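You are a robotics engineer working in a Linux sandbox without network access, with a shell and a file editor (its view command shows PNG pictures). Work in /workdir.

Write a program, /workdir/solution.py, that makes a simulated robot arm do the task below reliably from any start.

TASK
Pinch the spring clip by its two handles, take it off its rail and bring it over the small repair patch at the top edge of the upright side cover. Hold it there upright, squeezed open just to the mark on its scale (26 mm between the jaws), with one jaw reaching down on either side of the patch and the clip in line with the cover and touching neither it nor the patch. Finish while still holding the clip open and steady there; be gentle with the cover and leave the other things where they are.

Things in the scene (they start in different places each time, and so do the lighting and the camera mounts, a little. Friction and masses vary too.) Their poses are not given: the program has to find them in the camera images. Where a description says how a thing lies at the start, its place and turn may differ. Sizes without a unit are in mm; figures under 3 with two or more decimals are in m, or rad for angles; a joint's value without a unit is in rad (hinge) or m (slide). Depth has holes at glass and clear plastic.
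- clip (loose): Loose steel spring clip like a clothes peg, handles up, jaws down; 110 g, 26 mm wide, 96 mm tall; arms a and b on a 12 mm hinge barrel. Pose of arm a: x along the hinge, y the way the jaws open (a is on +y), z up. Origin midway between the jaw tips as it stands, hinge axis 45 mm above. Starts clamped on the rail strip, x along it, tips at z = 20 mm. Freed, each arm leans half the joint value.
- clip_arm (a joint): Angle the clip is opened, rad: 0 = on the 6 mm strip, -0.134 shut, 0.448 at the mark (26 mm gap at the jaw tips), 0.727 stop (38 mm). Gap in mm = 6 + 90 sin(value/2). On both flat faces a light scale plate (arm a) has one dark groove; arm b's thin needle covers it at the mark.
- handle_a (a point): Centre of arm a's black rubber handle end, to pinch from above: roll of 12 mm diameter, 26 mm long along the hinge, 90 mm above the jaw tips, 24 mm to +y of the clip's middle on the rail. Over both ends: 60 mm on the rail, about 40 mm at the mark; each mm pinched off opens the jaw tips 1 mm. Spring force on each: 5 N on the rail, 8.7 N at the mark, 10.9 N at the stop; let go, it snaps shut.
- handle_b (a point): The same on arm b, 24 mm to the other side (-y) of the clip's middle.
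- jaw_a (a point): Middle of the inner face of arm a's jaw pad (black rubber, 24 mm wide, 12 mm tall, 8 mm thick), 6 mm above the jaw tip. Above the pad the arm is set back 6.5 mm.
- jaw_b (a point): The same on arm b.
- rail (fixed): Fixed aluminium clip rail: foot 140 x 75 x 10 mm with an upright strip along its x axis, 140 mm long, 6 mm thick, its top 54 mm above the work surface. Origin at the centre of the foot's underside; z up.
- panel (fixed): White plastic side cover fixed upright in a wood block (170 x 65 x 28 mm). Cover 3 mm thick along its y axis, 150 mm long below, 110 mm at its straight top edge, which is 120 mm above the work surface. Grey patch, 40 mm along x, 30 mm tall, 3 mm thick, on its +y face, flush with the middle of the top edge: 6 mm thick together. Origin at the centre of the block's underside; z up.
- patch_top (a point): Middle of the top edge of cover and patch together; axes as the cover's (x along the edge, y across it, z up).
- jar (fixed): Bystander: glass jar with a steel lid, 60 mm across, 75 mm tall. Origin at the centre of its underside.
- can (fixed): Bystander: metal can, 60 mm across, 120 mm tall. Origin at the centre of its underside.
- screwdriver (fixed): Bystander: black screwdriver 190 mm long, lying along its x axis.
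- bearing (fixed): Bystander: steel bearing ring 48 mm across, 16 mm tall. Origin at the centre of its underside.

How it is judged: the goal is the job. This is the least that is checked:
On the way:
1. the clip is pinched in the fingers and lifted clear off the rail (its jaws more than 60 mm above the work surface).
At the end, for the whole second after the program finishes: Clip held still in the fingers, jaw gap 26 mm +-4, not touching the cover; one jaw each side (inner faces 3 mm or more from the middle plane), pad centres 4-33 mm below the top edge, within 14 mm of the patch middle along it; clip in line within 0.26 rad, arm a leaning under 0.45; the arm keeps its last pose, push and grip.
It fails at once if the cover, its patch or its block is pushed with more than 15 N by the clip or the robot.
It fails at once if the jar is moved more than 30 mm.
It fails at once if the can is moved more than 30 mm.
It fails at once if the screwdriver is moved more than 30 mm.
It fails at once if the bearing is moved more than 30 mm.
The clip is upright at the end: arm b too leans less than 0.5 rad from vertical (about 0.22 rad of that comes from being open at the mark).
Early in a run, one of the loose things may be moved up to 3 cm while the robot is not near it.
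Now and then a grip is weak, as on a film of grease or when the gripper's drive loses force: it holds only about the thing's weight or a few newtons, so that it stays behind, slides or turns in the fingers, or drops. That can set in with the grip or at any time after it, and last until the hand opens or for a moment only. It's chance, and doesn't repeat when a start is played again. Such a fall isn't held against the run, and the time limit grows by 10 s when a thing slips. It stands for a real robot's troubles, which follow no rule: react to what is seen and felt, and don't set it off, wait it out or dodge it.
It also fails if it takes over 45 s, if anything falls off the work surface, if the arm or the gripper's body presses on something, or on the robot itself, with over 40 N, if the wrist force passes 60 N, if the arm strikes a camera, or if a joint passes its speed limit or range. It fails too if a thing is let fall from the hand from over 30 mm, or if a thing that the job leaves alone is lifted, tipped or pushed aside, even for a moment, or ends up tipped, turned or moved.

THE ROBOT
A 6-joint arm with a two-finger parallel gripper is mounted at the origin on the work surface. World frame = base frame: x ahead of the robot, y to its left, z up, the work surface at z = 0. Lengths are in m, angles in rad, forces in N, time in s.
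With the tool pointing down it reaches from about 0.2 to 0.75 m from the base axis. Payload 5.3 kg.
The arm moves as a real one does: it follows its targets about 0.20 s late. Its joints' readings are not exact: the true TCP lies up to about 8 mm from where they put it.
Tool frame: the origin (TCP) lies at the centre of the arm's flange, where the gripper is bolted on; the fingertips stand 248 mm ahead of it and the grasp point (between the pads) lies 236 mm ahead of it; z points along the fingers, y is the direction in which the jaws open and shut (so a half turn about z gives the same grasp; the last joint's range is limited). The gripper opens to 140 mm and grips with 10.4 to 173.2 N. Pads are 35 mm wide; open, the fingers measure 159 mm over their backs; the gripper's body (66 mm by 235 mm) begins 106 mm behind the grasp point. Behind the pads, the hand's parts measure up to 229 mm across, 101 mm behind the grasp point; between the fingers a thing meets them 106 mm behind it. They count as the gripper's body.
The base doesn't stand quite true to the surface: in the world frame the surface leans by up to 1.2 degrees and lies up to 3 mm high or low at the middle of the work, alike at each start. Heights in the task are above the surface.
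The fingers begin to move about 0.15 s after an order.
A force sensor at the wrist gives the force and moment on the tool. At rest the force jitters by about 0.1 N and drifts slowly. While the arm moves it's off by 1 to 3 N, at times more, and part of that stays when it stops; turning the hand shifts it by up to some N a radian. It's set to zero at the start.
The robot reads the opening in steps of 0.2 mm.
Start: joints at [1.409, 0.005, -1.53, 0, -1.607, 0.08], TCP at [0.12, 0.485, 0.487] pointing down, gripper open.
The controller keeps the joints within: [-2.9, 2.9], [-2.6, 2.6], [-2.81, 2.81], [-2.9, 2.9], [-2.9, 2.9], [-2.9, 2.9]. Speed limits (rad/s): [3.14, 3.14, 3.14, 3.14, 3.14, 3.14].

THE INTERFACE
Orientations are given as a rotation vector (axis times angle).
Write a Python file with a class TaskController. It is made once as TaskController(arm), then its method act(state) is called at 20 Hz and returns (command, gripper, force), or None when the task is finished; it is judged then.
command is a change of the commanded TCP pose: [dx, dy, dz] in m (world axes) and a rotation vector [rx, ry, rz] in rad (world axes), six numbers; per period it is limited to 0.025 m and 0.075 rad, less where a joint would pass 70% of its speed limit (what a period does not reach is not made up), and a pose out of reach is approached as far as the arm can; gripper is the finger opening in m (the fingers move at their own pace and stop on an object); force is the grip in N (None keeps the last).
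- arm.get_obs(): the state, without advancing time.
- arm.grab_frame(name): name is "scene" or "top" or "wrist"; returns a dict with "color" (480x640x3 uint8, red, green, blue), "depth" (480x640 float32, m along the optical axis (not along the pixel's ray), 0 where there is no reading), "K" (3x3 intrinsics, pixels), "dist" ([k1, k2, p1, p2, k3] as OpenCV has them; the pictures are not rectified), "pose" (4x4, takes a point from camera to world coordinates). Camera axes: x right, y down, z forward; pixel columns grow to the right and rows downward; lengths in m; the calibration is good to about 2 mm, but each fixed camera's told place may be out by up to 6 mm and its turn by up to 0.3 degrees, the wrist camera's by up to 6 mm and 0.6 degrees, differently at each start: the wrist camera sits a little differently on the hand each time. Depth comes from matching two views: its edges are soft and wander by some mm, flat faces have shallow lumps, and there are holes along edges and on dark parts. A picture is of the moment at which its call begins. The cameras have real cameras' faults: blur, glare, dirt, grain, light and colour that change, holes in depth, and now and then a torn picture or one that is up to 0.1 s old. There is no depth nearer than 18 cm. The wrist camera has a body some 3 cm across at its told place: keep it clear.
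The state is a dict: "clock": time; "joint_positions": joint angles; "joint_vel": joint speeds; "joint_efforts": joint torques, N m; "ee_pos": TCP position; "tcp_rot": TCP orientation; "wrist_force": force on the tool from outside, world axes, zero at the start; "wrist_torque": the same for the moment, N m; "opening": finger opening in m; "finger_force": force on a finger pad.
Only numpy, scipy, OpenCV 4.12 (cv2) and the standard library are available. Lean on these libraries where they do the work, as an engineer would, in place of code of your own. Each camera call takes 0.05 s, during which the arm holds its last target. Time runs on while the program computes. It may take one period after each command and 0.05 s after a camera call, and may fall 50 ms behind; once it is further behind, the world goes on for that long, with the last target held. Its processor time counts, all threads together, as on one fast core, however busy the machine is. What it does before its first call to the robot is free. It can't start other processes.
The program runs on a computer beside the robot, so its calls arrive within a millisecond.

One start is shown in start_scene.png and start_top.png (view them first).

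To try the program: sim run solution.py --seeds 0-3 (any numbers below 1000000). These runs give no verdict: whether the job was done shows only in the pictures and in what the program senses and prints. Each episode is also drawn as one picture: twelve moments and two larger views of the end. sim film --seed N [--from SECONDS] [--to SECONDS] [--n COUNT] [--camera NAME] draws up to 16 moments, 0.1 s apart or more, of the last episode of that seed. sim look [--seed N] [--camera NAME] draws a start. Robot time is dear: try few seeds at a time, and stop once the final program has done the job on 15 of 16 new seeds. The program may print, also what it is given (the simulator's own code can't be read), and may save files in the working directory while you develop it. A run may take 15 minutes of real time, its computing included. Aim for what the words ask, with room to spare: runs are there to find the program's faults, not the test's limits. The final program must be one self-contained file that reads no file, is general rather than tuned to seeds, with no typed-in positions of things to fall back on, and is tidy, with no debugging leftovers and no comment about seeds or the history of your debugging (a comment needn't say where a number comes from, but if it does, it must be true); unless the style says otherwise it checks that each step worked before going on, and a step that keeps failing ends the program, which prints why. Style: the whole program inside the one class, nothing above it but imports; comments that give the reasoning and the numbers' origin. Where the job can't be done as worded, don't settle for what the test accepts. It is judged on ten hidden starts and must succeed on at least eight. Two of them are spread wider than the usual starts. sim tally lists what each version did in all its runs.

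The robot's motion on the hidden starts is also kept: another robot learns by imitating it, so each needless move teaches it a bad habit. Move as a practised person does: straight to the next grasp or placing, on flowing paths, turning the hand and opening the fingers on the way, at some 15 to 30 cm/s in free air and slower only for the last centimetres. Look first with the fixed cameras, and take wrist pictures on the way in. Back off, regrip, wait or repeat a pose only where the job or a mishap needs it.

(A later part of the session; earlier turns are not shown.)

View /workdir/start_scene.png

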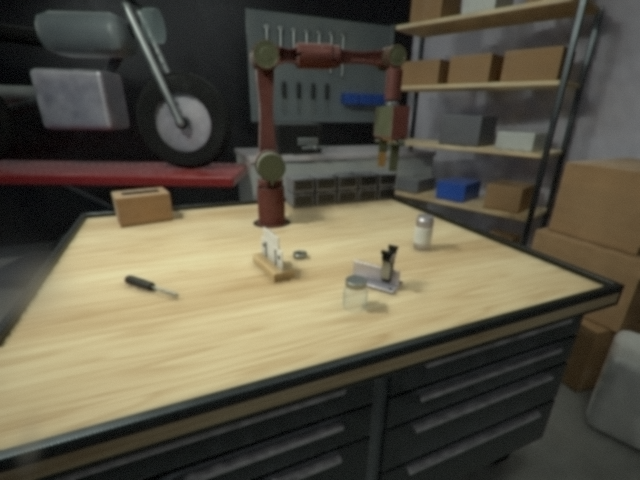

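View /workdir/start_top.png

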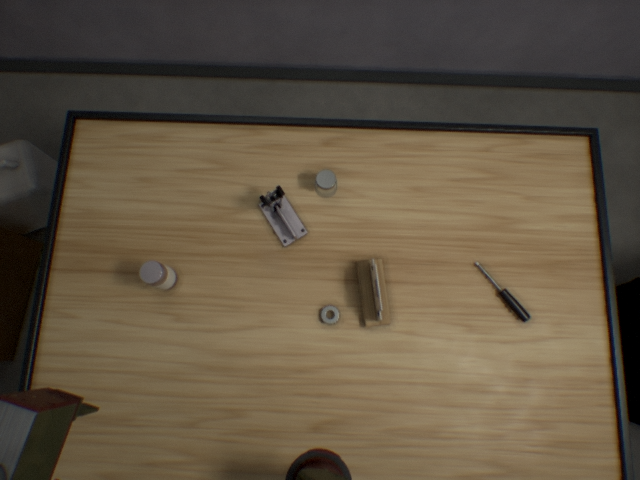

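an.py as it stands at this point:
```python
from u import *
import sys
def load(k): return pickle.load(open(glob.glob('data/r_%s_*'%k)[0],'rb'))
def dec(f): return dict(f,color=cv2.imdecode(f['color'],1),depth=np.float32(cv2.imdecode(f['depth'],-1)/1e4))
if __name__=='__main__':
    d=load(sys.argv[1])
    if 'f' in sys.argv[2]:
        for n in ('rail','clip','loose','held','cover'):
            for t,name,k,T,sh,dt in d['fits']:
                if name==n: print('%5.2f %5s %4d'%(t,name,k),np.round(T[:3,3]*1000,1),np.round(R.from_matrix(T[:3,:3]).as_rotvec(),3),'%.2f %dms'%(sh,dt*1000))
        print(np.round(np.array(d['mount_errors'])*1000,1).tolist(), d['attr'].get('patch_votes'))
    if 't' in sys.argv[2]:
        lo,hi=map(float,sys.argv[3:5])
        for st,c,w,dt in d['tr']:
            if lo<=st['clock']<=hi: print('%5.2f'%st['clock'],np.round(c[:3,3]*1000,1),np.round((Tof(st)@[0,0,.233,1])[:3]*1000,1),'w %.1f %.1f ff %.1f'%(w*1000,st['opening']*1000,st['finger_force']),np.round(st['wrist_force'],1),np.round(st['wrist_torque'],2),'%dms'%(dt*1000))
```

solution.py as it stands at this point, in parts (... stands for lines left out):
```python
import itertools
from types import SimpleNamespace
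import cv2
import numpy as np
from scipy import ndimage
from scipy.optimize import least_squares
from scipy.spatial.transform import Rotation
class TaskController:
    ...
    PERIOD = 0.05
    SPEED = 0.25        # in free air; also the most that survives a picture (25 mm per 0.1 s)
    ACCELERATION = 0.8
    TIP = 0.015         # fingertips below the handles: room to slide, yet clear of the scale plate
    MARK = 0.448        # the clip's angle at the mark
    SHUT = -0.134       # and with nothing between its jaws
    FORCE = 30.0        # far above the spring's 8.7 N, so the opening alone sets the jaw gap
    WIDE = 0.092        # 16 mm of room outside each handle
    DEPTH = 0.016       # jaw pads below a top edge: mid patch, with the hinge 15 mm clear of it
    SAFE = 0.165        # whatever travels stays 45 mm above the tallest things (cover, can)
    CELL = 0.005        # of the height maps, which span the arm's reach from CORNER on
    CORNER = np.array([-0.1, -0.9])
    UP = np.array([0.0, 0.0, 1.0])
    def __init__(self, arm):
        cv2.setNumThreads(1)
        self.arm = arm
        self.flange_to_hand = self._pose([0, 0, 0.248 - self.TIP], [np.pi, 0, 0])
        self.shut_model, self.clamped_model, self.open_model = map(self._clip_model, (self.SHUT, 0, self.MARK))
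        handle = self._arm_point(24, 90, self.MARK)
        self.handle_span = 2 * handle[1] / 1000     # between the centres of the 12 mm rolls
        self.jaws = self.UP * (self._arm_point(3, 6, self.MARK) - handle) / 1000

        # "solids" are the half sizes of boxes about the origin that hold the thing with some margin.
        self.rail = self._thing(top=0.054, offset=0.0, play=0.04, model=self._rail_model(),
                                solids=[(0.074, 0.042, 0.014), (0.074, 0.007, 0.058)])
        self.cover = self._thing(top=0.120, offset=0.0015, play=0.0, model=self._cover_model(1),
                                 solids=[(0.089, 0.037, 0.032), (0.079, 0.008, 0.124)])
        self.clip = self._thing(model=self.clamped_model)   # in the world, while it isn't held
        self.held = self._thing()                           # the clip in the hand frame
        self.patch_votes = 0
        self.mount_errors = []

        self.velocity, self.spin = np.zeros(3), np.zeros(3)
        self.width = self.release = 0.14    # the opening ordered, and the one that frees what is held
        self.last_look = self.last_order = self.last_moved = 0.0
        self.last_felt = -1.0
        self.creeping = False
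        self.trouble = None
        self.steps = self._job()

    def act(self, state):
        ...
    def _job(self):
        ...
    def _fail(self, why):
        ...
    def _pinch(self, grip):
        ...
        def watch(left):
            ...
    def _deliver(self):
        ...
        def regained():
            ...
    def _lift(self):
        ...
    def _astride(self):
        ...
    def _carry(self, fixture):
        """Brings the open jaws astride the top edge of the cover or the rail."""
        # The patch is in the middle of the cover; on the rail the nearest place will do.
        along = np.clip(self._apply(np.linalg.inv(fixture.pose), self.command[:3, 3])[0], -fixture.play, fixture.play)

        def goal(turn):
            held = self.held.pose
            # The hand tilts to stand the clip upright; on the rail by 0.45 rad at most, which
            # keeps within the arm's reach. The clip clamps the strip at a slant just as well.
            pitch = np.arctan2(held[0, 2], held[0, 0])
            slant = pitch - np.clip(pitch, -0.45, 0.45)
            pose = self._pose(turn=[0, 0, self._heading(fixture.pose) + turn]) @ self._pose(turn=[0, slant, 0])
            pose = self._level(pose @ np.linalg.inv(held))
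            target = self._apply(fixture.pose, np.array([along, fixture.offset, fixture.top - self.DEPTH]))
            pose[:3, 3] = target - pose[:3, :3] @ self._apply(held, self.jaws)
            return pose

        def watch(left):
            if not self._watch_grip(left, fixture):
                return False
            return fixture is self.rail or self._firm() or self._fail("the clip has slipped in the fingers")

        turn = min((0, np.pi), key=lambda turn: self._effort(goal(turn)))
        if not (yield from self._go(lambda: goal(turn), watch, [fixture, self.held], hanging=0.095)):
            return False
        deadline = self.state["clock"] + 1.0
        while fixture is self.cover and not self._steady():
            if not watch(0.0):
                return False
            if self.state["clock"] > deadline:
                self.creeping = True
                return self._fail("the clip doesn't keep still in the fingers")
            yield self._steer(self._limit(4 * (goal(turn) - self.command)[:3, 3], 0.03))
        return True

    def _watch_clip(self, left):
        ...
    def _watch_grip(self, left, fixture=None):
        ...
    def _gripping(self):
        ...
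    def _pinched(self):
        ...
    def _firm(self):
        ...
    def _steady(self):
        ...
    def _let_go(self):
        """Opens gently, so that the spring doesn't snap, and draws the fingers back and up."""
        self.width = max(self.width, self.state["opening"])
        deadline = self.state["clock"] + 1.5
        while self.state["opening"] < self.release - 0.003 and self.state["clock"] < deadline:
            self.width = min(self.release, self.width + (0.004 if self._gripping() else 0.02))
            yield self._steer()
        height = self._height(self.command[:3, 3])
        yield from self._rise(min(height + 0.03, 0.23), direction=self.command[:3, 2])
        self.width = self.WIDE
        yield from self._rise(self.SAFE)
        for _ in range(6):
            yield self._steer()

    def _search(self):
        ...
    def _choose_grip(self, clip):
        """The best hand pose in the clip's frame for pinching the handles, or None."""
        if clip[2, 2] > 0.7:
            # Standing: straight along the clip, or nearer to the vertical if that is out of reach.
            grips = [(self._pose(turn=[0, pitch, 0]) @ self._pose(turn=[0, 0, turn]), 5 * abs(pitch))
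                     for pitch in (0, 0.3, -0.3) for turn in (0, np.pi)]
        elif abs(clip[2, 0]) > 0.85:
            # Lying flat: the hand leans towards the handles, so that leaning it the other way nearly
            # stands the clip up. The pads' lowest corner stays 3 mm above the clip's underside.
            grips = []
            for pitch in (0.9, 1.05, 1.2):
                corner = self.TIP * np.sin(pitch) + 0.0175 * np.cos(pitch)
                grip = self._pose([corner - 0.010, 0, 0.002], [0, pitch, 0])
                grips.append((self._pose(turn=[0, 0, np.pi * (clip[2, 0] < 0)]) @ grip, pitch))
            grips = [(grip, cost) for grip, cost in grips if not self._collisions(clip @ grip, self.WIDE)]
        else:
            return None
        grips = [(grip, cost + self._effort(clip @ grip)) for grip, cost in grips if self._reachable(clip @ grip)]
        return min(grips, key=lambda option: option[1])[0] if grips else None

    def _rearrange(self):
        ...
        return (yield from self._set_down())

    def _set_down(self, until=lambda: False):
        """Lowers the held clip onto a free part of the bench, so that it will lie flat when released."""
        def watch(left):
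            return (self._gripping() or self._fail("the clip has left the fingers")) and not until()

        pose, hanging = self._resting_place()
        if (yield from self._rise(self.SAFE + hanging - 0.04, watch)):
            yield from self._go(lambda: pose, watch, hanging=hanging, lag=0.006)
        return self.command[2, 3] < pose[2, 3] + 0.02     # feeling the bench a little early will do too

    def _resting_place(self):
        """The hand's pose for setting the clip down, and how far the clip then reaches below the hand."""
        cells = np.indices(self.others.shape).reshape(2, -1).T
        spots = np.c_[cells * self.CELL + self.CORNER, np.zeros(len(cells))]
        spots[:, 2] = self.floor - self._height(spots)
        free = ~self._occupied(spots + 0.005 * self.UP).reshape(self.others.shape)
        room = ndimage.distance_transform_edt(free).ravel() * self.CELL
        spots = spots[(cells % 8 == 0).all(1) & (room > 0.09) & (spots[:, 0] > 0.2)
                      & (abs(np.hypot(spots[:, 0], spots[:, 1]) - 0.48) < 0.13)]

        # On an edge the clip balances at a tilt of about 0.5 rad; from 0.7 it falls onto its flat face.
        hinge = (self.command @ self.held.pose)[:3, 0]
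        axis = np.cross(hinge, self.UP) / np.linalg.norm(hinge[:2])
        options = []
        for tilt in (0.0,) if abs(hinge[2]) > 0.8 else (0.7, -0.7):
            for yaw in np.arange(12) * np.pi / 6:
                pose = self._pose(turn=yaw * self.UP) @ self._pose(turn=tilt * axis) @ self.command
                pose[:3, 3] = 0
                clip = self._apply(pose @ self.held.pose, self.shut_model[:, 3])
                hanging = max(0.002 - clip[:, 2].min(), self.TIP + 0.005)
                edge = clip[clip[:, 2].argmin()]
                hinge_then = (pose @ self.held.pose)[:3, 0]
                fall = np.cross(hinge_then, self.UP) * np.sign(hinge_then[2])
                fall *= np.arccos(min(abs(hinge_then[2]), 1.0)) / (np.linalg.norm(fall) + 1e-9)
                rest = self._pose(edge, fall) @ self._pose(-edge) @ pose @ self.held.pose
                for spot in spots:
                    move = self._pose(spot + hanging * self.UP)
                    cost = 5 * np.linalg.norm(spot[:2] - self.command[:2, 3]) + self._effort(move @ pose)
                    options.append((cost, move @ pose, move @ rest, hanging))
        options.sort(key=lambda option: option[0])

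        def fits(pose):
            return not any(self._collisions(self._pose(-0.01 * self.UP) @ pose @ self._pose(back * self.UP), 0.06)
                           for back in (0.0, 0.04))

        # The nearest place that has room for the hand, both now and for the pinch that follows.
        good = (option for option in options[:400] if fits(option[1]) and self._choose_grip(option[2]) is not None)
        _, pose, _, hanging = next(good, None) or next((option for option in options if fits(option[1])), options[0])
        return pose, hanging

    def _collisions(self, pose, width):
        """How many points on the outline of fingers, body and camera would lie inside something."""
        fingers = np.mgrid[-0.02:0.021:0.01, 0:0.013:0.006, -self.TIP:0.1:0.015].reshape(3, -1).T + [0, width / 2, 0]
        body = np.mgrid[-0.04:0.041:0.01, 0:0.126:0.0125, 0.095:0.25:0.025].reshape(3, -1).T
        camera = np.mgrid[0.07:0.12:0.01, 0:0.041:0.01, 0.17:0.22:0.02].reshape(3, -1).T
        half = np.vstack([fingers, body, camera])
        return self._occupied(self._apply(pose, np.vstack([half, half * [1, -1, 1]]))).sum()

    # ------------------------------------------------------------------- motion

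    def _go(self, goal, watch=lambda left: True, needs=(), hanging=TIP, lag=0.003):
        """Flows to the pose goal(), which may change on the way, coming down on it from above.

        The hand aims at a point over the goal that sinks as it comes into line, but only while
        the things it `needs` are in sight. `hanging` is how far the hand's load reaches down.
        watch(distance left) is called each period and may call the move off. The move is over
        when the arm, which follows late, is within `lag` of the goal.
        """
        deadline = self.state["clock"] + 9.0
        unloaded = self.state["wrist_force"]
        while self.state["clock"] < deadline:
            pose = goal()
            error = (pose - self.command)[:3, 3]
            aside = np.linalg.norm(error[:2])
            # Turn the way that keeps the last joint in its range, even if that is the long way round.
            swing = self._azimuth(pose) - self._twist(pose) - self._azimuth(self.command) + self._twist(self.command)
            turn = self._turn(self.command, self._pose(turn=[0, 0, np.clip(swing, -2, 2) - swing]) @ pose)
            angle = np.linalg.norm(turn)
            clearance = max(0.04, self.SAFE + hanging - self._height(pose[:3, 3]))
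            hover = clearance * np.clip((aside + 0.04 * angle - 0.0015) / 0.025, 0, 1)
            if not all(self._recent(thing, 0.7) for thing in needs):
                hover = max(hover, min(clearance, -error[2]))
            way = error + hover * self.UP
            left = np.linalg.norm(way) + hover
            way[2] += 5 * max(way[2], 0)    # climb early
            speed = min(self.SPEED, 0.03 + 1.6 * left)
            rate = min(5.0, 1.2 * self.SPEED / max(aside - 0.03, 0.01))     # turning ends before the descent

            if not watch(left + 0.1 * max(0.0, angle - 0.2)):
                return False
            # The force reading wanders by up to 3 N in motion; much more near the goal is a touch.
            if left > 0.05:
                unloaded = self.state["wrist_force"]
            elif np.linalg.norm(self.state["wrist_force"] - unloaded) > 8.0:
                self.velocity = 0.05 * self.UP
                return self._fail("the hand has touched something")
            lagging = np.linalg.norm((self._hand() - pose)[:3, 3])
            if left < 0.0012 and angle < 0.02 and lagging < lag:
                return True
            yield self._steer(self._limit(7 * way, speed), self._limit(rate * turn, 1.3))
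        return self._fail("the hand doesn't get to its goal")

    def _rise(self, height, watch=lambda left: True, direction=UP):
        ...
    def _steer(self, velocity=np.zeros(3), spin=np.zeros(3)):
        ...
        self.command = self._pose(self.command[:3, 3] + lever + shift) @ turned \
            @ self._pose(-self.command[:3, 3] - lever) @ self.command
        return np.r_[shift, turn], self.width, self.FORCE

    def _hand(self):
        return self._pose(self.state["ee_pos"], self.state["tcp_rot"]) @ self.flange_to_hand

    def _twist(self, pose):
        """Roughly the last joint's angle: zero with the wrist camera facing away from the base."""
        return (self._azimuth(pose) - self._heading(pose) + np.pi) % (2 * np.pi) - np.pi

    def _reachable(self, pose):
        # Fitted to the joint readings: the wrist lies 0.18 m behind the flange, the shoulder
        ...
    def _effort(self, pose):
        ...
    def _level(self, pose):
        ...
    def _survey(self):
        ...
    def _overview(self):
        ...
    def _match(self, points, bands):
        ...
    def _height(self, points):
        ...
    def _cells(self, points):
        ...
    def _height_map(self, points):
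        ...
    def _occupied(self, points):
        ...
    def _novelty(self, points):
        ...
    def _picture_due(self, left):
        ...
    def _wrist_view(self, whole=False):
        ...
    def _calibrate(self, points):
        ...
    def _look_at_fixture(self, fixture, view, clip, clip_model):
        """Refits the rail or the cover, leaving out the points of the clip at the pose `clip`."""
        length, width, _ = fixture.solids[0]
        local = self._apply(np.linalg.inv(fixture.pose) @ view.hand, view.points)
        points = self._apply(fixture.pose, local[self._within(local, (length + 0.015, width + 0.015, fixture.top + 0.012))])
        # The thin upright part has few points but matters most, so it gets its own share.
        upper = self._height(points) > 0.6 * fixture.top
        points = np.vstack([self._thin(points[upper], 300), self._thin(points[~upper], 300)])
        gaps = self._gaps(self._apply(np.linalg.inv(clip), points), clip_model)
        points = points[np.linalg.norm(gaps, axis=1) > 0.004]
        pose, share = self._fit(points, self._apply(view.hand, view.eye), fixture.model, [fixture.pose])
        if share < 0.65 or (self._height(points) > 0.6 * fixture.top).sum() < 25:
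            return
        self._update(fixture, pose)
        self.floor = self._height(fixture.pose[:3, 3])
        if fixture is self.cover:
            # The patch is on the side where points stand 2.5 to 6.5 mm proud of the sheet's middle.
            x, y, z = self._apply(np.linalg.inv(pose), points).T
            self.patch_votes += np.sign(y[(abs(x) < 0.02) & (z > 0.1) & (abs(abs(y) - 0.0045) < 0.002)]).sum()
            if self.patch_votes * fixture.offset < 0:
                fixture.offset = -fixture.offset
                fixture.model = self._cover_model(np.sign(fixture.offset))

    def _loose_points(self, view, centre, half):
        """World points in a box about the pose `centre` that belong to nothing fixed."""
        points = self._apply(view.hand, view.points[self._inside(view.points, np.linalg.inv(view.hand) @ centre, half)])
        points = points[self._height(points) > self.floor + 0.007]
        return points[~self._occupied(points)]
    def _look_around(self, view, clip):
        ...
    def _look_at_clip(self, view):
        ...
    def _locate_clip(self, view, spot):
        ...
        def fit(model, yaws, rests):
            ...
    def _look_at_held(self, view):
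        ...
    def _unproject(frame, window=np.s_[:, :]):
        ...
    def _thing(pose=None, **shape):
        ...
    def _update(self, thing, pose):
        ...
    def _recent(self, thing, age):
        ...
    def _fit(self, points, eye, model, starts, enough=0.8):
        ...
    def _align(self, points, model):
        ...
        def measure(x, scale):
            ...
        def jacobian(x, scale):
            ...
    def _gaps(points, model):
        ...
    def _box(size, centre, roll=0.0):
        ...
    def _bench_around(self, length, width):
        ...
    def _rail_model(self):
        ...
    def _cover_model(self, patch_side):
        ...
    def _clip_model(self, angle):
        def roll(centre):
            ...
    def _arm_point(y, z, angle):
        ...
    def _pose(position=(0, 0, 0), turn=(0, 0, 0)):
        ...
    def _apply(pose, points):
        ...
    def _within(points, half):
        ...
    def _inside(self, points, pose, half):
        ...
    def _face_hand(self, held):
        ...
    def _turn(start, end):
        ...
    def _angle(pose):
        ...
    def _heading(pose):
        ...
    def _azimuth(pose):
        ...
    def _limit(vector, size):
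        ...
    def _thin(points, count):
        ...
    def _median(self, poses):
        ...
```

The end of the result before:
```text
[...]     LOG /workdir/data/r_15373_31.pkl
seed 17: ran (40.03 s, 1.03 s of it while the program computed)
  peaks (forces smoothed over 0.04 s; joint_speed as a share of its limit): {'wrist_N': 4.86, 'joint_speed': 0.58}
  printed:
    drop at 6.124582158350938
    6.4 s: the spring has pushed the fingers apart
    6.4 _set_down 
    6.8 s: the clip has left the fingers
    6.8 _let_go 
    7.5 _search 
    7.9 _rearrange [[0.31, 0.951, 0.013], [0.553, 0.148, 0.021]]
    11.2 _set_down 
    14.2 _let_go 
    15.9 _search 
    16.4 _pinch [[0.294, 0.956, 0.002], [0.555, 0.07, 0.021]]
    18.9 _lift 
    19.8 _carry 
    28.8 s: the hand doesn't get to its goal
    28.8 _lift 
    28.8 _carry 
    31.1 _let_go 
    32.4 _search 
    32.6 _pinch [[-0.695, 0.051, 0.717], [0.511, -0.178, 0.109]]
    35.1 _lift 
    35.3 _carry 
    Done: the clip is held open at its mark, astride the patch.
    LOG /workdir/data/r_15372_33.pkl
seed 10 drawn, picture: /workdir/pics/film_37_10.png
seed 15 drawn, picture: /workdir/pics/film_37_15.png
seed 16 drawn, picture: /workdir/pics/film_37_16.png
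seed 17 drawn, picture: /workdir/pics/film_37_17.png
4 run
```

```bash
cd /workdir; python3 an.py 15368 f | awk '$1>19 && $1<25'; python3 an.py 15368 t 20 27 | awk 'NR%5==0';python3 an.py 15372 f | awk '$1>21 && $1<24'; python3 an.py 15372 t 20 27 | awk 'NR%5==0'; python3 an.py 15373 f | awk '$1>5.5'| grep held; python3 an.py 15373 t 5.8 8.6 | awk 'NR%2==0';  python3 an.py 15371 t 0 30 | awk '{print}' | python3 -c "
import sys,re
for l in sys.stdin:
    f=[float(x) for x in re.findall(r'\[([^\]]*)\]',l)[2].split()]
    if max(map(abs,f))>6: print(l,end='')"; sim film --seed 10 --from 10 --to 25 --n 16 --camera scene
```

```text
20.87  rail  600 [ 544.5 -302.3    6.6] [ 0.012 -0.01  -0.868] 0.87 35ms
21.12  rail  600 [ 540.2 -298.1    7. ] [ 0.003 -0.009 -0.868] 0.91 23ms
21.37  rail  600 [ 540.5 -300.     7.1] [ 0.003 -0.007 -0.867] 0.93 29ms
21.62  rail  600 [ 539.3 -299.1    7.2] [-0.001 -0.006 -0.875] 0.96 23ms
21.87  rail  600 [ 539.3 -298.8    7.2] [ 0.002 -0.009 -0.872] 0.96 19ms
22.02  rail  600 [ 540.6 -300.2    7.2] [ 0.002 -0.01  -0.87 ] 0.94 23ms
22.17  rail  600 [ 539.  -298.3    7.2] [ 0.001 -0.006 -0.87 ] 0.96 23ms
22.32  rail  600 [ 538.3 -297.9    7.1] [ 0.004 -0.006 -0.872] 0.94 16ms
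22.47  rail  600 [ 539.9 -300.6    7.2] [ 0.002 -0.004 -0.865] 0.95 22ms
22.62  rail  600 [ 538.6 -299.1    7.1] [ 0.003 -0.006 -0.867] 0.96 19ms
22.77  rail  600 [ 536.3 -296.6    7.2] [ 0.001 -0.007 -0.866] 0.95 27ms
22.92  rail  594 [ 528.5 -287.5    7.2] [ 0.002 -0.009 -0.867] 0.96 19ms
23.07  rail  537 [ 536.2 -296.6    7.2] [ 0.003 -0.009 -0.868] 0.97 23ms
23.22  rail  532 [ 534.3 -294.7    7.1] [ 0.001 -0.006 -0.869] 0.97 23ms
23.37  rail  513 [ 532.6 -293.3    7.1] [-0.001 -0.007 -0.86 ] 0.98 23ms
23.52  rail  508 [ 529.7 -289.5    7.1] [ 0.001 -0.006 -0.863] 0.97 20ms
23.67  rail  485 [ 524.3 -282.9    7.1] [ 0.002 -0.008 -0.869] 0.97 20ms
23.82  rail  490 [ 523.9 -282.5    7.1] [ 0.002 -0.007 -0.871] 0.97 16ms
23.97  rail  507 [ 526.8 -286.     7.1] [ 0.001 -0.007 -0.866] 0.97 19ms
24.12  rail  589 [ 525.1 -283.2    7.1] [ 0.002 -0.009 -0.872] 0.95 21ms
24.27  rail  600 [ 540.  -301.     7.3] [ 0.    -0.007 -0.867] 0.97 27ms
24.42  rail  600 [ 539.8 -300.     7.3] [ 0.002 -0.007 -0.868] 0.96 27ms
24.67  rail  600 [ 540.1 -300.7    7.3] [ 0.002 -0.006 -0.868] 0.95 19ms
24.87  rail  600 [ 538.1 -298.     7.3] [ 0.002 -0.011 -0.863] 0.95 21ms
19.07  held 1968 [ -3.    3.4 -10.9] [-0.081 -1.215 -0.085] 0.94 47ms
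19.32  held 1961 [ -2.5   1.  -11.1] [-0.057 -1.208 -0.054] 0.93 35ms
19.57  held 1987 [ -2.6   0.4 -11.1] [-0.047 -1.211 -0.049] 0.95 45ms
19.82  held 1987 [ -2.7   1.2 -10.9] [-0.054 -1.207 -0.066] 0.94 39ms
20.87  held 1980 [ -2.6   1.1 -10.9] [-0.053 -1.212 -0.06 ] 0.95 37ms
21.12  held 1813 [ -2.6   1.  -11. ] [-0.048 -1.214 -0.063] 0.95 31ms
21.37  held 1733 [ -2.4   1.  -11.2] [-0.051 -1.217 -0.065] 0.95 27ms
21.62  held 1946 [ -2.3   1.  -10.9] [-0.055 -1.212 -0.061] 0.95 27ms
21.87  held 1745 [ -2.5   1.  -10.8] [-0.054 -1.216 -0.056] 0.96 29ms
22.02  held 1976 [ -2.6   1.4 -10.9] [-0.057 -1.214 -0.065] 0.96 29ms
22.17  held 1906 [ -2.4   1.4 -11.1] [-0.058 -1.218 -0.063] 0.95 27ms
22.32  held 1829 [ -2.4   0.9 -11. ] [-0.053 -1.214 -0.059] 0.95 31ms
22.47  held 1784 [ -2.6   1.  -11. ] [-0.051 -1.217 -0.053] 0.94 26ms
22.62  held 1912 [ -2.3   1.  -10.7] [-0.055 -1.207 -0.056] 0.94 27ms
22.77  held 1969 [ -2.5   1.2 -10.9] [-0.054 -1.214 -0.062] 0.94 27ms
22.92  held 1878 [ -2.5   1.3 -10.7] [-0.055 -1.209 -0.063] 0.93 30ms
23.07  held 2059 [ -2.5   0.9 -11. ] [-0.05  -1.216 -0.061] 0.93 23ms
23.22  held 1840 [ -2.4   1.1 -10.9] [-0.058 -1.215 -0.054] 0.94 29ms
23.37  held 1786 [ -2.5   1.4 -11. ] [-0.057 -1.216 -0.063] 0.92 27ms
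23.52  held 1767 [ -2.4   1.1 -11.1] [-0.059 -1.218 -0.058] 0.94 31ms
23.67  held 1947 [ -2.4   0.4 -11.1] [-0.054 -1.214 -0.052] 0.94 31ms
23.82  held 2012 [ -2.5   0.8 -11.2] [-0.05  -1.218 -0.062] 0.95 31ms
23.97  held 2008 [ -2.3   1.3 -11.1] [-0.059 -1.217 -0.06 ] 0.94 27ms
24.12  held 1884 [ -2.4   1.1 -10.9] [-0.053 -1.214 -0.06 ] 0.93 28ms
24.27  held 1753 [ -2.6   0.7 -10.9] [-0.05  -1.216 -0.054] 0.96 28ms
24.42  held 1865 [ -2.4   1.  -11.1] [-0.049 -1.217 -0.062] 0.94 28ms
24.67  held 1680 [ -2.5   0.9 -11.1] [-0.05  -1.215 -0.058] 0.95 47ms
24.87  held 1913 [ -2.3   1.3 -11. ] [-0.057 -1.21  -0.065] 0.96 39ms
20.22 [552.9 -49.1 228.9] [563.8 -26.7 180.2] w 38.7 38.9 ff 8.6 [ 1.4  1.4 -2. ] [ 0.99 -0.33 -0.06] 2ms
20.47 [ 532.1 -100.2  255.8] [552.1 -56.3 228.1] w 38.7 38.9 ff 8.6 [ 2.  -0.7 -0.1] [ 0.69 -0.25 -0.06] 0ms
20.72 [ 508.6 -158.   258.5] [ 531.1 -107.   253.4] w 38.7 38.9 ff 8.5 [ 3.  -0.6 -4. ] [ 0.2  -0.29 -0.03] 2ms
21.02 [ 484.3 -220.3  258.9] [ 505.1 -172.   263.8] w 38.7 38.9 ff 8.5 [ 2.   1.1 -1.4] [-0.27 -0.31 -0.03] 2ms
21.32 [ 474.4 -251.5  230.2] [ 484.6 -229.3  261.6] w 38.7 38.9 ff 8.5 [1.5 0.1 2.2] [-0.66 -0.44  0.01] 0ms
21.62 [ 473.4 -249.9  240.9] [ 475.4 -255.   236.9] w 38.7 38.9 ff 8.5 [ 1.1  0.2 -2.4] [-0.98 -0.67  0.03] 125ms
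21.97 [ 477.9 -225.6  232.9] [ 475.4 -247.5  241.7] w 38.7 38.9 ff 8.5 [ 1.6  0.6 -1.8] [-0.86 -0.71 -0.01] 0ms
22.32 [ 477.5 -225.6  172.8] [ 477.8 -231.1  216.6] w 38.7 38.9 ff 8.5 [1.7 1.1 0.1] [-0.83 -0.65 -0.01] 118ms
22.72 [ 476.8 -226.3  134.4] [ 479.5 -228.9  162.2] w 38.7 38.9 ff 8.5 [ 1.6  0.7 -1.5] [-0.89 -0.66  0.  ] 0ms
23.07 [ 474.9 -225.8  126. ] [ 478.1 -230.4  131. ] w 38.7 38.9 ff 8.5 [ 1.8  0.8 -1.6] [-0.93 -0.69 -0.  ] 119ms
23.47 [ 472.3 -223.2  119.1] [ 474.8 -229.7  120.7] w 38.7 38.9 ff 8.5 [ 1.4  0.6 -1.1] [-0.88 -0.67  0.  ] 0ms
23.82 [ 470.4 -221.7  135.7] [ 472.2 -228.2  117.7] w 38.7 38.9 ff 8.5 [ 1.2  0.8 -1.8] [-0.87 -0.67  0.01] 122ms
24.22 [ 465.4 -215.   187.3] [ 468.7 -226.7  156.6] w 38.7 38.9 ff 8.5 [1.3 0.5 0.1] [-0.85 -0.61  0.02] 1ms
24.57 [ 464.  -213.2  169.9] [ 465.9 -221.4  183.2] w 38.7 38.9 ff 8.5 [2.1 0.5 0.7] [-0.86 -0.69 -0.02] 1ms
24.87 [ 468.2 -217.9  211.7] [ 464.8 -218.3  175. ] w 38.7 38.9 ff 8.5 [-0.   1.5 -5.1] [-0.92 -0.59  0.04] 131ms
25.27 [ 480.2 -231.2  210. ] [ 476.2 -227.1  222.4] w 38.7 38.9 ff 8.5 [2.  0.7 0.1] [-0.8  -0.67 -0.01] 0ms
25.62 [ 478.1 -228.2  159.2] [ 481.4 -234.1  198.2] w 38.7 38.9 ff 8.5 [ 2.2  0.3 -0.5] [-0.91 -0.67  0.  ] 109ms
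26.02 [ 476.3 -226.4  127.6] [ 478.1 -232.4  147.3] w 38.7 38.9 ff 8.5 [ 1.5  0.8 -1.9] [-0.92 -0.68  0.02] 2ms
26.37 [ 473.5 -224.4  118.1] [ 475.  -231.7  126. ] w 38.7 38.9 ff 8.5 [ 1.3  0.4 -1. ] [-0.9  -0.65  0.01] 120ms
26.77 [ 471.2 -222.   173. ] [ 473.1 -228.9  122.4] w 38.7 38.9 ff 8.5 [ 1.7  0.4 -2.9] [-0.96 -0.78 -0.01] 2ms
21.17  rail  600 [ 622.3 -186.3    8.5] [-0.013 -0.    -0.064] 0.94 32ms
21.37  rail  600 [ 622.1 -186.7    8.6] [-0.012 -0.001 -0.068] 0.95 24ms
21.52  rail  600 [ 620.9 -186.6    8.7] [-0.012 -0.    -0.071] 0.95 20ms
21.67  rail  600 [ 620.7 -186.5    8.8] [-0.007 -0.004 -0.073] 0.96 19ms
21.82  rail  600 [ 604.8 -185.4    8.7] [-0.011 -0.003 -0.076] 0.96 25ms
21.97  rail  600 [ 620.8 -186.4    8.6] [-0.009 -0.003 -0.072] 0.95 22ms
22.12  rail  600 [ 619.4 -186.2    8.8] [-0.011 -0.006 -0.067] 0.95 19ms
22.27  rail  587 [ 612.2 -185.7    8.7] [-0.009 -0.004 -0.065] 0.97 22ms
22.42  rail  531 [ 606.7 -185.2    8.6] [-0.008 -0.002 -0.067] 0.97 23ms
22.57  rail  493 [ 610.6 -185.5    8.6] [-0.01  -0.002 -0.065] 0.97 20ms
22.72  rail  492 [ 609.3 -185.4    8.7] [-0.007 -0.002 -0.066] 0.97 20ms
22.87  rail  506 [ 613.2 -185.5    8.5] [-0.009 -0.002 -0.066] 0.96 19ms
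23.02  rail  597 [ 617.4 -185.7    8.7] [-0.006 -0.003 -0.072] 0.96 22ms
23.17  rail  600 [ 617.  -185.9    8.6] [-0.009 -0.002 -0.078] 0.95 23ms
23.32  rail  600 [ 616.5 -186.     8.8] [-0.008 -0.005 -0.064] 0.94 21ms
23.47  rail  599 [ 613.7 -185.7    8.7] [-0.008 -0.006 -0.072] 0.95 20ms
23.62  rail  591 [ 605.6 -185.1    8.7] [-0.01  -0.001 -0.07 ] 0.94 17ms
23.77  rail  510 [ 589.7 -184.2    8.5] [-0.011 -0.004 -0.066] 0.96 19ms
23.92  rail  498 [ 599.5 -184.7    8.6] [-0.008 -0.006 -0.071] 0.98 21ms
21.17  held 2103 [ -1.1   0.6 -12.6] [ 0.    -1.193 -0.003] 0.95 33ms
21.37  held 2070 [ -1.1   0.1 -12.6] [ 0.008 -1.198  0.006] 0.96 24ms
21.52  held 2065 [ -1.2   0.3 -12.6] [ 0.002 -1.196  0.004] 0.95 31ms
21.67  held 2017 [ -1.    0.6 -12.6] [ 0.005 -1.199 -0.006] 0.94 27ms
21.82  held 2022 [ -1.1   0.7 -12.5] [ 0.001 -1.194 -0.005] 0.94 35ms
21.97  held 2030 [ -1.1   0.4 -12.3] [ 0.002 -1.194 -0.001] 0.95 29ms
22.12  held 2068 [ -1.4   0.2 -12.4] [ 0.008 -1.195  0.005] 0.94 27ms
22.27  held 1893 [ -1.2   0.3 -12.5] [ 0.009 -1.197  0.002] 0.95 27ms
22.42  held 2019 [ -1.2   0.3 -12.5] [ 0.001 -1.196  0.001] 0.93 23ms
22.57  held 1970 [ -1.3   0.5 -12.5] [ 0.001 -1.195 -0.006] 0.93 31ms
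22.72  held 2114 [ -1.3   0.6 -12.6] [ 0.001 -1.199 -0.004] 0.93 31ms
22.87  held 2111 [ -1.2   0.3 -12.5] [ 0.001 -1.195  0.009] 0.93 23ms
23.02  held 1966 [ -1.3   0.5 -12.4] [ 0.003 -1.198 -0.007] 0.93 23ms
23.17  held 1925 [ -1.1   0.6 -12.5] [ 0.002 -1.194 -0.003] 0.95 36ms
23.32  held 2111 [ -1.5   0.6 -12.4] [ 0.002 -1.193 -0.002] 0.94 23ms
23.47  held 1880 [ -1.3   0.4 -12.6] [ 0.007 -1.198 -0.005] 0.95 31ms
23.62  held 1923 [ -1.3   0.5 -12.5] [ 0.002 -1.196  0.006] 0.93 20ms
23.77  held 2209 [ -1.1   0.7 -12.5] [-0.001 -1.196 -0.003] 0.94 31ms
23.92  held 1909 [ -1.2   0.9 -12.6] [-0.004 -1.198 -0.005] 0.94 31ms
20.22 [548.   -3.2 253.3] [554.2  43.4 221. ] w 38.8 38.9 ff 8.5 [ 1.4 -0.8 -0.1] [ 0.95 -0.27  0.02] 1ms
20.47 [540.8 -64.8 260.1] [548.3  -7.3 252.2] w 38.8 38.9 ff 8.5 [ 0.5 -1.7  0.3] [ 0.66 -0.26  0.05] 1ms
20.72 [ 533.5 -126.9  260.3] [541.1 -67.7 264.8] w 38.8 38.9 ff 8.5 [ 0.6 -2.3  0.3] [ 0.38 -0.29  0.05] 0ms
21.02 [ 528.9 -179.8  260.3] [ 532.7 -139.9  267.6] w 38.8 38.9 ff 8.5 [ 0.9 -3.6 -1. ] [-0.05 -0.5   0.11] 0ms
21.32 [ 530.1 -182.   227.1] [ 529.7 -179.4  264.9] w 38.8 38.9 ff 8.5 [ 0.8 -3.1  0.2] [-0.1  -0.59  0.08] 2ms
21.67 [ 528.8 -180.6  170.1] [ 529.5 -182.4  222.4] w 38.8 38.9 ff 8.5 [ 2.  -0.5 -0.8] [-0.07 -0.97  0.05] 110ms
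22.07 [ 527.1 -180.   135.5] [ 528.8 -181.   163.7] w 38.8 38.9 ff 8.5 [ 0.9 -0.3 -2.3] [-0.09 -1.08  0.03] 1ms
22.42 [ 525.2 -179.8  120.7] [ 526.8 -179.6  132.9] w 38.8 38.9 ff 8.5 [ 0.5 -0.7 -1.6] [-0.08 -1.05  0.03] 116ms
22.82 [ 520.8 -179.6  161.7] [ 524.2 -179.6  127. ] w 38.8 38.9 ff 8.5 [ 1.3 -0.5 -3. ] [-0.09 -1.15  0.04] 3ms
23.17 [ 517.8 -179.5  147.1] [ 520.2 -179.   159.7] w 38.8 38.9 ff 8.5 [ 0.1 -0.5 -0.5] [-0.03 -0.89  0.03] 122ms
23.57 [ 522.2 -179.3  125.5] [ 522.1 -179.7  146.2] w 38.8 38.9 ff 8.5 [ 0.5 -0.9 -1.9] [-0.07 -1.04  0.04] 0ms
23.92 [ 519.6 -179.2  141.5] [ 521.9 -179.8  128.6] w 38.8 38.9 ff 8.5 [ 0.8 -0.6 -1.8] [-0.07 -1.07  0.04] 120ms
24.32 [ 510.3 -178.8  197.9] [ 517.2 -178.9  162.6] w 38.8 38.9 ff 8.5 [ 1.2 -1.5 -1.3] [-0.08 -1.03  0.03] 1ms
24.67 [ 521.2 -179.3  171. ] [ 512.4 -178.3  194. ] w 38.8 38.9 ff 8.5 [ 1.4 -0.8 -0.5] [-0.11 -1.01  0.04] 112ms
25.07 [ 522.2 -179.4  135.9] [ 521.4 -180.7  161. ] w 38.8 38.9 ff 8.5 [ 1.4  0.1 -2.4] [-0.09 -1.1   0.04] 0ms
25.42 [ 522.1 -179.4  132.8] [ 522.3 -180.5  132.8] w 38.8 38.9 ff 8.5 [ 1.  -0.6 -2. ] [-0.08 -1.08  0.05] 145ms
25.82 [ 516.  -179.5  132.3] [ 519.8 -179.1  133.3] w 38.8 38.9 ff 8.5 [ 0.4 -0.5 -2. ] [-0.06 -1.04  0.02] 0ms
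26.17 [ 516.2 -179.5  127.1] [ 515.6 -178.3  129.1] w 38.8 38.9 ff 8.5 [ 0.9 -0.4 -2.3] [-0.08 -1.08  0.03] 110ms
26.57 [ 520.  -179.5  123.4] [ 516.7 -178.5  127.6] w 38.8 38.9 ff 8.5 [ 1.   0.2 -1.7] [-0.   -1.05  0.  ] 3ms
26.92 [ 519.9 -179.4  131.3] [ 519.8 -179.6  123.8] w 38.8 38.9 ff 8.5 [ 1.4 -0.2 -2.3] [-0.09 -1.13  0.04] 124ms
 5.60  held 1188 [-0.3 -0.1 -3.2] [-0.006  0.004  0.016] 0.92 31ms
 5.75  held 1140 [-0.2  0.2 -3.3] [-0.006  0.007  0.012] 0.94 27ms
 5.90  held 1109 [-0.3  0.3 -3.3] [-0.009  0.005  0.015] 0.92 21ms
 6.05  held 1313 [-0.5  3.2 -2.3] [-0.048 -0.001  0.006] 0.87 34ms
 6.50  held 1103 [ 5.5  1.5 -3.6] [ 0.02   0.044 -0.013] 0.91 42ms
 6.75  held 1085 [ 5.4  0.2 -4. ] [ 0.04   0.038 -0.002] 0.92 43ms
 7.00  held 1021 [ 5.5  0.3 -3.9] [0.03  0.042 0.003] 0.92 32ms
 7.15  held 1172 [ 5.6  0.2 -3.8] [0.032 0.042 0.003] 0.93 28ms
 7.30  held 1110 [ 5.5  0.2 -3.9] [0.037 0.042 0.001] 0.92 23ms
 7.45  held 1151 [ 5.5  0.3 -4. ] [ 0.038  0.042 -0.005] 0.93 27ms
 7.60  held 1077 [ 5.6  0.3 -3.9] [ 0.034  0.047 -0.001] 0.92 24ms
 7.75  held 1069 [ 5.6  0.4 -3.9] [ 0.032  0.041 -0.004] 0.92 23ms
 7.90  held 1127 [ 5.6  0.2 -3.9] [ 0.037  0.042 -0.005] 0.92 31ms
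 8.05  held 1201 [ 5.6  0.4 -4. ] [ 0.033  0.037 -0.006] 0.94 35ms
 8.20  held 1131 [ 5.4  0.3 -4.1] [ 0.035  0.034 -0.001] 0.93 29ms
 8.35  held 1122 [ 5.4 -0.  -3.9] [0.04  0.037 0.002] 0.92 32ms
 8.50  held 1143 [ 5.6  0.4 -3.9] [ 0.034  0.04  -0.005] 0.94 31ms
 5.90 [642.8 -82.6 232. ] [636.3 -66.4 259.3] w 38.8 38.9 ff 8.6 [-0.5 -0.5 -0.4] [-0.16 -0.11 -0.05] 102ms
 6.05 [643.3 -83.7 221. ] [641.9 -77.7 248.1] w 38.8 45.5 ff 5.9 [-0.9  0.3 -0.2] [-0.1  -0.06 -0.05] 124ms
 6.20 [637.2 -78.  221.7] [643.6 -81.7 233.7] w 38.8 76.7 ff 0.0 [-1.1  0.4 -0.4] [-0.   -0.03 -0.05] 1ms
 6.30 [629.2 -70.1 228.7] [641.9 -83.9 222.4] w 38.8 79.5 ff 0.0 [-1.   1.4 -2.6] [ 0.11 -0.01 -0.06] 0ms
 6.40 [616.3 -57.1 238.5] [637.6 -81.8 219.2] w 38.8 61.6 ff 17.0 [-2.6  4.6 23.8] [ 1.2   0.37 -0.01] 0ms
 6.50 [601.7 -42.3 245.6] [630.9 -74.3 224. ] w 38.8 42.2 ff 8.5 [ 1.5 -0.5 -2.1] [-0.22  0.11 -0.04] 124ms
 6.65 [591.  -31.6 261. ] [615.6 -59.2 233.2] w 38.8 39.2 ff 8.5 [ 0.2  0.6 -2.4] [-0.24  0.44 -0.03] 1ms
 6.75 [589.8 -30.3 269.1] [604.6 -48.7 241.3] w 38.8 38.9 ff 8.5 [-2.5  0.2 -2.5] [-0.34  0.88 -0.01] 132ms
 6.90 [598.4 -40.1 274.7] [593.8 -37.  255.5] w 38.8 38.9 ff 8.5 [-2.8  1.5 -1.8] [-0.32  1.15  0.07] 0ms
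 7.00 [608.9 -51.9 273.7] [593.2 -36.6 262.6] w 38.8 38.9 ff 8.5 [-2.7  1.5 -2.2] [-0.39  1.26  0.06] 114ms
 7.15 [625.2 -71.8 266. ] [600.5 -43.2 270.5] w 38.8 38.9 ff 8.5 [-2.7 -0.3 -1.7] [-0.64  1.19 -0.05] 110ms
 7.30 [639.7 -87.9 259.1] [614.5 -56.3 272. ] w 38.8 38.9 ff 8.5 [-2.9 -0.1 -1.6] [-0.5   1.14 -0.01] 99ms
 7.45 [643.6 -92.  244.3] [629.5 -76.3 266.7] w 38.8 38.9 ff 8.5 [-2.2 -1.1 -1.3] [-0.45  0.8  -0.06] 112ms
 7.60 [643.4 -90.9 230.7] [640.3 -88.9 256. ] w 38.8 38.9 ff 8.5 [-0.9 -1.  -0.4] [-0.34  0.4  -0.06] 109ms
 7.75 [643.2 -90.  220. ] [644.  -92.7 241.6] w 38.8 38.9 ff 8.5 [-0.2 -0.1 -2. ] [-0.12  0.22 -0.04] 115ms
 7.90 [642.6 -89.2 211.7] [644.1 -92.5 229. ] w 38.8 38.9 ff 8.5 [-1.1  0.8 -1.8] [-0.04  0.16 -0.04] 123ms
 8.05 [641.1 -88.7 205.6] [644.  -90.9 221.3] w 38.8 38.9 ff 8.5 [-1.2  0.5 -2.2] [ 0.    0.14 -0.05] 118ms
 8.20 [640.6 -88.3 202.9] [642.  -89.3 215. ] w 38.8 38.9 ff 8.5 [-1.2  0.3 -0.9] [-0.01  0.13 -0.04] 115ms
 8.35 [640.3 -88.4 202.4] [641.4 -88.4 208. ] w 38.8 38.9 ff 8.5 [-1.6  0.4 -1.7] [ 0.    0.12 -0.05] 117ms
 8.50 [640.3 -88.2 202.3] [640.8 -88.2 204.6] w 38.8 38.9 ff 8.5 [-1.7  0.7 -1.5] [-0.    0.12 -0.05] 127ms
 9.85 [459.   -0.3  42.2] [459.3  -0.6  43.3] w 15.0 35.9 ff 26.6 [ 1.3 -3.  16.5] [-0.13 -0.03  0.01] 0ms
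 9.90 [459.   -0.3  42.2] [459.3  -0.6  43.2] w 15.0 35.4 ff 26.7 [-0.3 -3.  16.1] [-0.1   0.27  0.02] 0ms
 9.95 [459.   -0.3  42.2] [459.4  -0.6  43.2] w 15.0 35.4 ff 26.5 [-0.7 -3.1 15.7] [-0.1   0.3   0.02] 1ms
10.00 [459.   -0.3  42.2] [459.4  -0.6  43.2] w 15.0 35.4 ff 26.5 [-0.7 -3.1 15.7] [-0.1   0.33  0.02] 0ms
10.05 [459.   -0.3  42.2] [459.4  -0.6  43.2] w 15.0 35.4 ff 26.5 [-0.7 -3.  15.8] [-0.11  0.35  0.02] 0ms
10.10 [459.   -0.3  44.2] [459.4  -0.6  43.2] w 15.0 35.4 ff 26.5 [-0.8 -3.1 15.8] [-0.11  0.36  0.03] 179ms
10.15 [459.   -0.3  48.2] [459.4  -0.6  43.2] w 15.0 35.4 ff 26.5 [-0.9 -3.1 15.8] [-0.11  0.37  0.02] 0ms
10.20 [459.   -0.3  54.2] [459.4  -0.6  43.2] w 15.0 35.4 ff 26.5 [-0.8 -3.  15.7] [-0.11  0.37  0.02] 0ms
10.25 [459.   -0.3  61.7] [459.4  -0.7  43.2] w 15.0 35.4 ff 26.5 [-0.9 -3.2 15.8] [-0.11  0.35  0.02] 0ms
10.30 [459.   -0.3  69.2] [459.4  -0.6  43.2] w 15.0 35.4 ff 26.3 [-0.8 -3.2 14.6] [-0.14  0.32  0.03] 0ms
10.35 [459.   -0.3  76.7] [459.2  -0.6  44.5] w 15.0 31.2 ff 22.4 [ 4.5 -1.2  7. ] [ 0.12  0.28 -0.09] 0ms
24.18 [ 464.1 -137.2  181.8] [ 478.1 -155.4  177.5] w 92.0 92.0 ff 0.0 [ 5.2 -6.1 -1.6] [-1.2  -1.16 -0.13] 113ms
picture: /workdir/pics/part_2_10.png
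```

```bash
cd /workdir; python3 - <<'E'
s=open('solution.py').read()
def rep(a,b,n=1):
    global s
    assert s.count(a)>=1,a
    s=s.replace(a,b)
def between(a,b,new):
    global s
    i=s.index(a);j=s.index(b,i); s=s[:i]+new+s[j:]
between("        self._update(fixture, pose)\n","            self.patch_votes +=",'''        x, y, z = self._apply(np.linalg.inv(pose), points).T
        # Only an end of the foot, with the bench beyond it, tells where the thing lies along its length.
        middle = abs(y) < width - 0.008
        if not any(min((middle & (abs(end * x - length + 0.012) < 0.008) & (z > 0.006)).sum(),
                       (middle & (abs(end * x - length - 0.006) < 0.008) & (z < 0.004)).sum()) >= 4 for end in (1, -1)):
            pose = pose @ self._pose([(fixture.pose - pose)[:3, 3] @ pose[:3, 0], 0, 0])
        self._update(fixture, pose)
        self.floor = self._height(fixture.pose[:3, 3])
        if fixture is self.cover:
            # The patch is on the side where points stand 2.5 to 6.5 mm proud of the sheet's middle.
''')
rep("play=0.04","play=0.03")
rep("fixture.top - self.DEPTH]","fixture.top - self.DEPTH * np.cos(slant) ** 2]")
rep("The clip clamps the strip at a slant just as well.","The clip clamps the strip at a slant just as well,\n            # but less deeply, as the hinge is then lower.")
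rep("if clip[2, 2] > 0.7:","if clip[2, 2] > 0.6:")
rep("@ grip, pitch))","@ grip, 3 * pitch))")
rep(", hanging=0.095)",")")
rep("hanging=TIP, ","")
rep(" `hanging` is how far the hand's load reaches down.","")
rep("self.SAFE + hanging - self._height(pose[:3, 3]))","self.SAFE + self._hanging(pose) - self._height(pose[:3, 3]))")
rep('''        pose, hanging = self._resting_place()
        if (yield from self._rise(self.SAFE + hanging - 0.04, watch)):
            yield from self._go(lambda: pose, watch, hanging=hanging, lag=0.006)
''','''        if not (yield from self._rise(self.SAFE + self._hanging(self.command) - 0.02, watch)):
            return False
        pose = self._resting_place()
        yield from self._go(lambda: pose, watch, lag=0.006)
''')
rep('"""The hand\'s pose for setting the clip down, and how far the clip then reaches below the hand."""','"""The hand\'s pose for setting the clip down."""')
rep("                hanging = max(0.002 - clip[:, 2].min(), self.TIP + 0.005)\n","")
rep("move = self._pose(spot + hanging * self.UP)","move = self._pose(spot + max(0.002 - edge[2], self.TIP + 0.005) * self.UP)")
rep("move @ rest, hanging))","move @ rest))")
between("        good = (option","    def _collisions",'''        good = (pose for _, pose, rest in options[:400] if fits(pose) and self._choose_grip(rest) is not None)
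        passable = (pose for _, pose, _ in options[:400] if fits(pose))
        return next(itertools.chain(good, passable), options[0][1])

''')
rep('''    def _twist(''','''    def _hanging(self, pose):
        """How far the fingers, or the clip in them, reach below the hand at this pose."""
        if self.held.pose is None:
            return self.TIP
        return max(self.TIP, pose[2, 3] - self._apply(pose @ self.held.pose, self.shut_model[:, 3])[:, 2].min())

    def _twist(''')
rep("        height = self._height(self.command[:3, 3])\n        yield from self._rise(min","        self.held = self._thing()\n        height = self._height(self.command[:3, 3])\n        yield from self._rise(min")
rep("+ 9.0","+ 7.0")
open('solution.py','w').write(s)
E
cat solution.py devtail.py drop.py > dev.py; sim run dev.py --seeds 10,17,18,19 | tee out.txt
```

```text
seed 10: ran (34.83 s, 1.13 s of it while the program computed)
  peaks (forces smoothed over 0.04 s; joint_speed as a share of its limit): {'wrist_N': 3.77, 'joint_speed': 0.6}
  printed:
    drop at 6.509404752107949
    6.8 s: the spring has pushed the fingers apart
    6.8 _set_down 
    7.2 s: the clip has left the fingers
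    7.2 _let_go 
    7.8 _search 
    8.3 _rearrange [[-0.068, 0.961, 0.267], [0.533, -0.01, 0.041]]
    11.2 _set_down 
    14.1 _let_go 
    15.8 _search 
    16.2 _pinch [[0.119, 0.993, 0.017], [0.558, -0.018, 0.018]]
    18.8 _lift 
    19.7 _carry 
    24.5 _let_go 
    25.9 _search 
    26.3 _pinch [[-0.48, 0.535, 0.696], [0.479, -0.231, 0.113]]
    28.8 _lift 
    29.0 _carry 
    Done: the clip is held open at its mark, astride the patch.
    LOG /workdir/data/r_7870_38.pkl
seed 17: ran (31.9 s, 0.9 s of it while the program computed)
  peaks (forces smoothed over 0.04 s; joint_speed as a share of its limit): {'wrist_N': 3.96, 'joint_speed': 0.58}
  printed:
    drop at 6.124582158350938
    6.4 s: the spring has pushed the fingers apart
    6.4 _set_down 
    6.8 s: the clip has left the fingers
    6.8 _let_go 
    7.5 _search 
    7.9 _rearrange [[0.28, 0.96, 0.011], [0.552, 0.147, 0.021]]
    11.1 _set_down 
    14.1 _let_go 
    15.8 _search 
    16.2 _pinch [[0.266, 0.964, 0.005], [0.554, 0.07, 0.022]]
    18.8 _lift 
    19.7 _carry 
    22.6 _let_go 
    23.9 _search 
    24.1 _pinch [[-0.363, 0.03, 0.931], [0.559, -0.182, 0.13]]
    26.0 _lift 
    26.2 _carry 
    Done: the clip is held open at its mark, astride the patch.
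    LOG /workdir/data/r_7874_36.pkl
seed 18: ran (36.77 s, 0.87 s of it while the program computed)
  peaks (forces smoothed over 0.04 s; joint_speed as a share of its limit): {'wrist_N': 9.36, 'joint_speed': 0.52}
  printed:
    drop at 5.518575746801284
    5.8 s: the spring has pushed the fingers apart
    5.8 _set_down 
    6.2 s: the clip has left the fingers
    6.2 _let_go 
    6.8 _search 
    7.3 _rearrange [[0.174, -0.951, 0.254], [0.632, -0.199, 0.04]]
    10.5 _set_down 
    13.4 _let_go 
    15.1 _search 
    15.5 _pinch [[-0.023, -1.0, 0.012], [0.569, -0.143, 0.021]]
    18.1 _lift 
    19.0 _carry 
    21.9 _let_go 
    23.2 _search 
    35.1 s: the clip can't be found
    Stopped: the clip can't be found.
    LOG /workdir/data/r_7876_35.pkl
seed 19: ran (29.57 s, 2.02 s of it while the program computed)
  peaks (forces smoothed over 0.04 s; joint_speed as a share of its limit): {'wrist_N': 42.66, 'joint_speed': 0.68}
  printed:
    drop at 5.830734837808884
    6.2 s: the spring has pushed the fingers apart
    6.2 _set_down 
    6.5 s: the clip has left the fingers
    6.5 _let_go 
    7.2 _search 
    7.6 _pinch [[-0.413, 0.866, -0.283], [0.453, 0.057, 0.02]]
    10.1 s: the hand has touched something
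    10.1 _let_go 
    11.5 _search 
    11.9 _pinch [[-0.388, 0.878, -0.281], [0.455, 0.062, 0.018]]
    13.6 s: the hand has touched something
    13.6 _let_go 
    15.0 _search 
    15.5 _pinch [[-0.218, 0.976, 0.016], [0.458, 0.072, 0.018]]
    17.1 s: the hand has touched something
    17.1 _let_go 
    18.4 _search 
    18.9 _pinch [[-0.119, 0.993, 0.009], [0.463, 0.075, 0.018]]
    20.3 s: the hand has touched something
    20.3 _let_go 
    21.6 _search 
    22.1 _pinch [[-0.007, 1.0, 0.008], [0.465, 0.078, 0.018]]
    23.5 s: the hand has touched something
    23.5 _let_go 
    24.8 _search 
    25.2 _pinch [[0.062, 0.998, 0.011], [0.467, 0.081, 0.018]]
    26.6 s: the hand has touched something
    26.6 _let_go 
    Stopped: the hand has touched something.
    LOG /workdir/data/r_7873_37.pkl
seed 10 drawn, picture: /workdir/pics/film_41_10.png
seed 17 drawn, picture: /workdir/pics/film_41_17.png
seed 18 drawn, picture: /workdir/pics/film_41_18.png
seed 19 drawn, picture: /workdir/pics/film_41_19.png
4 run
```

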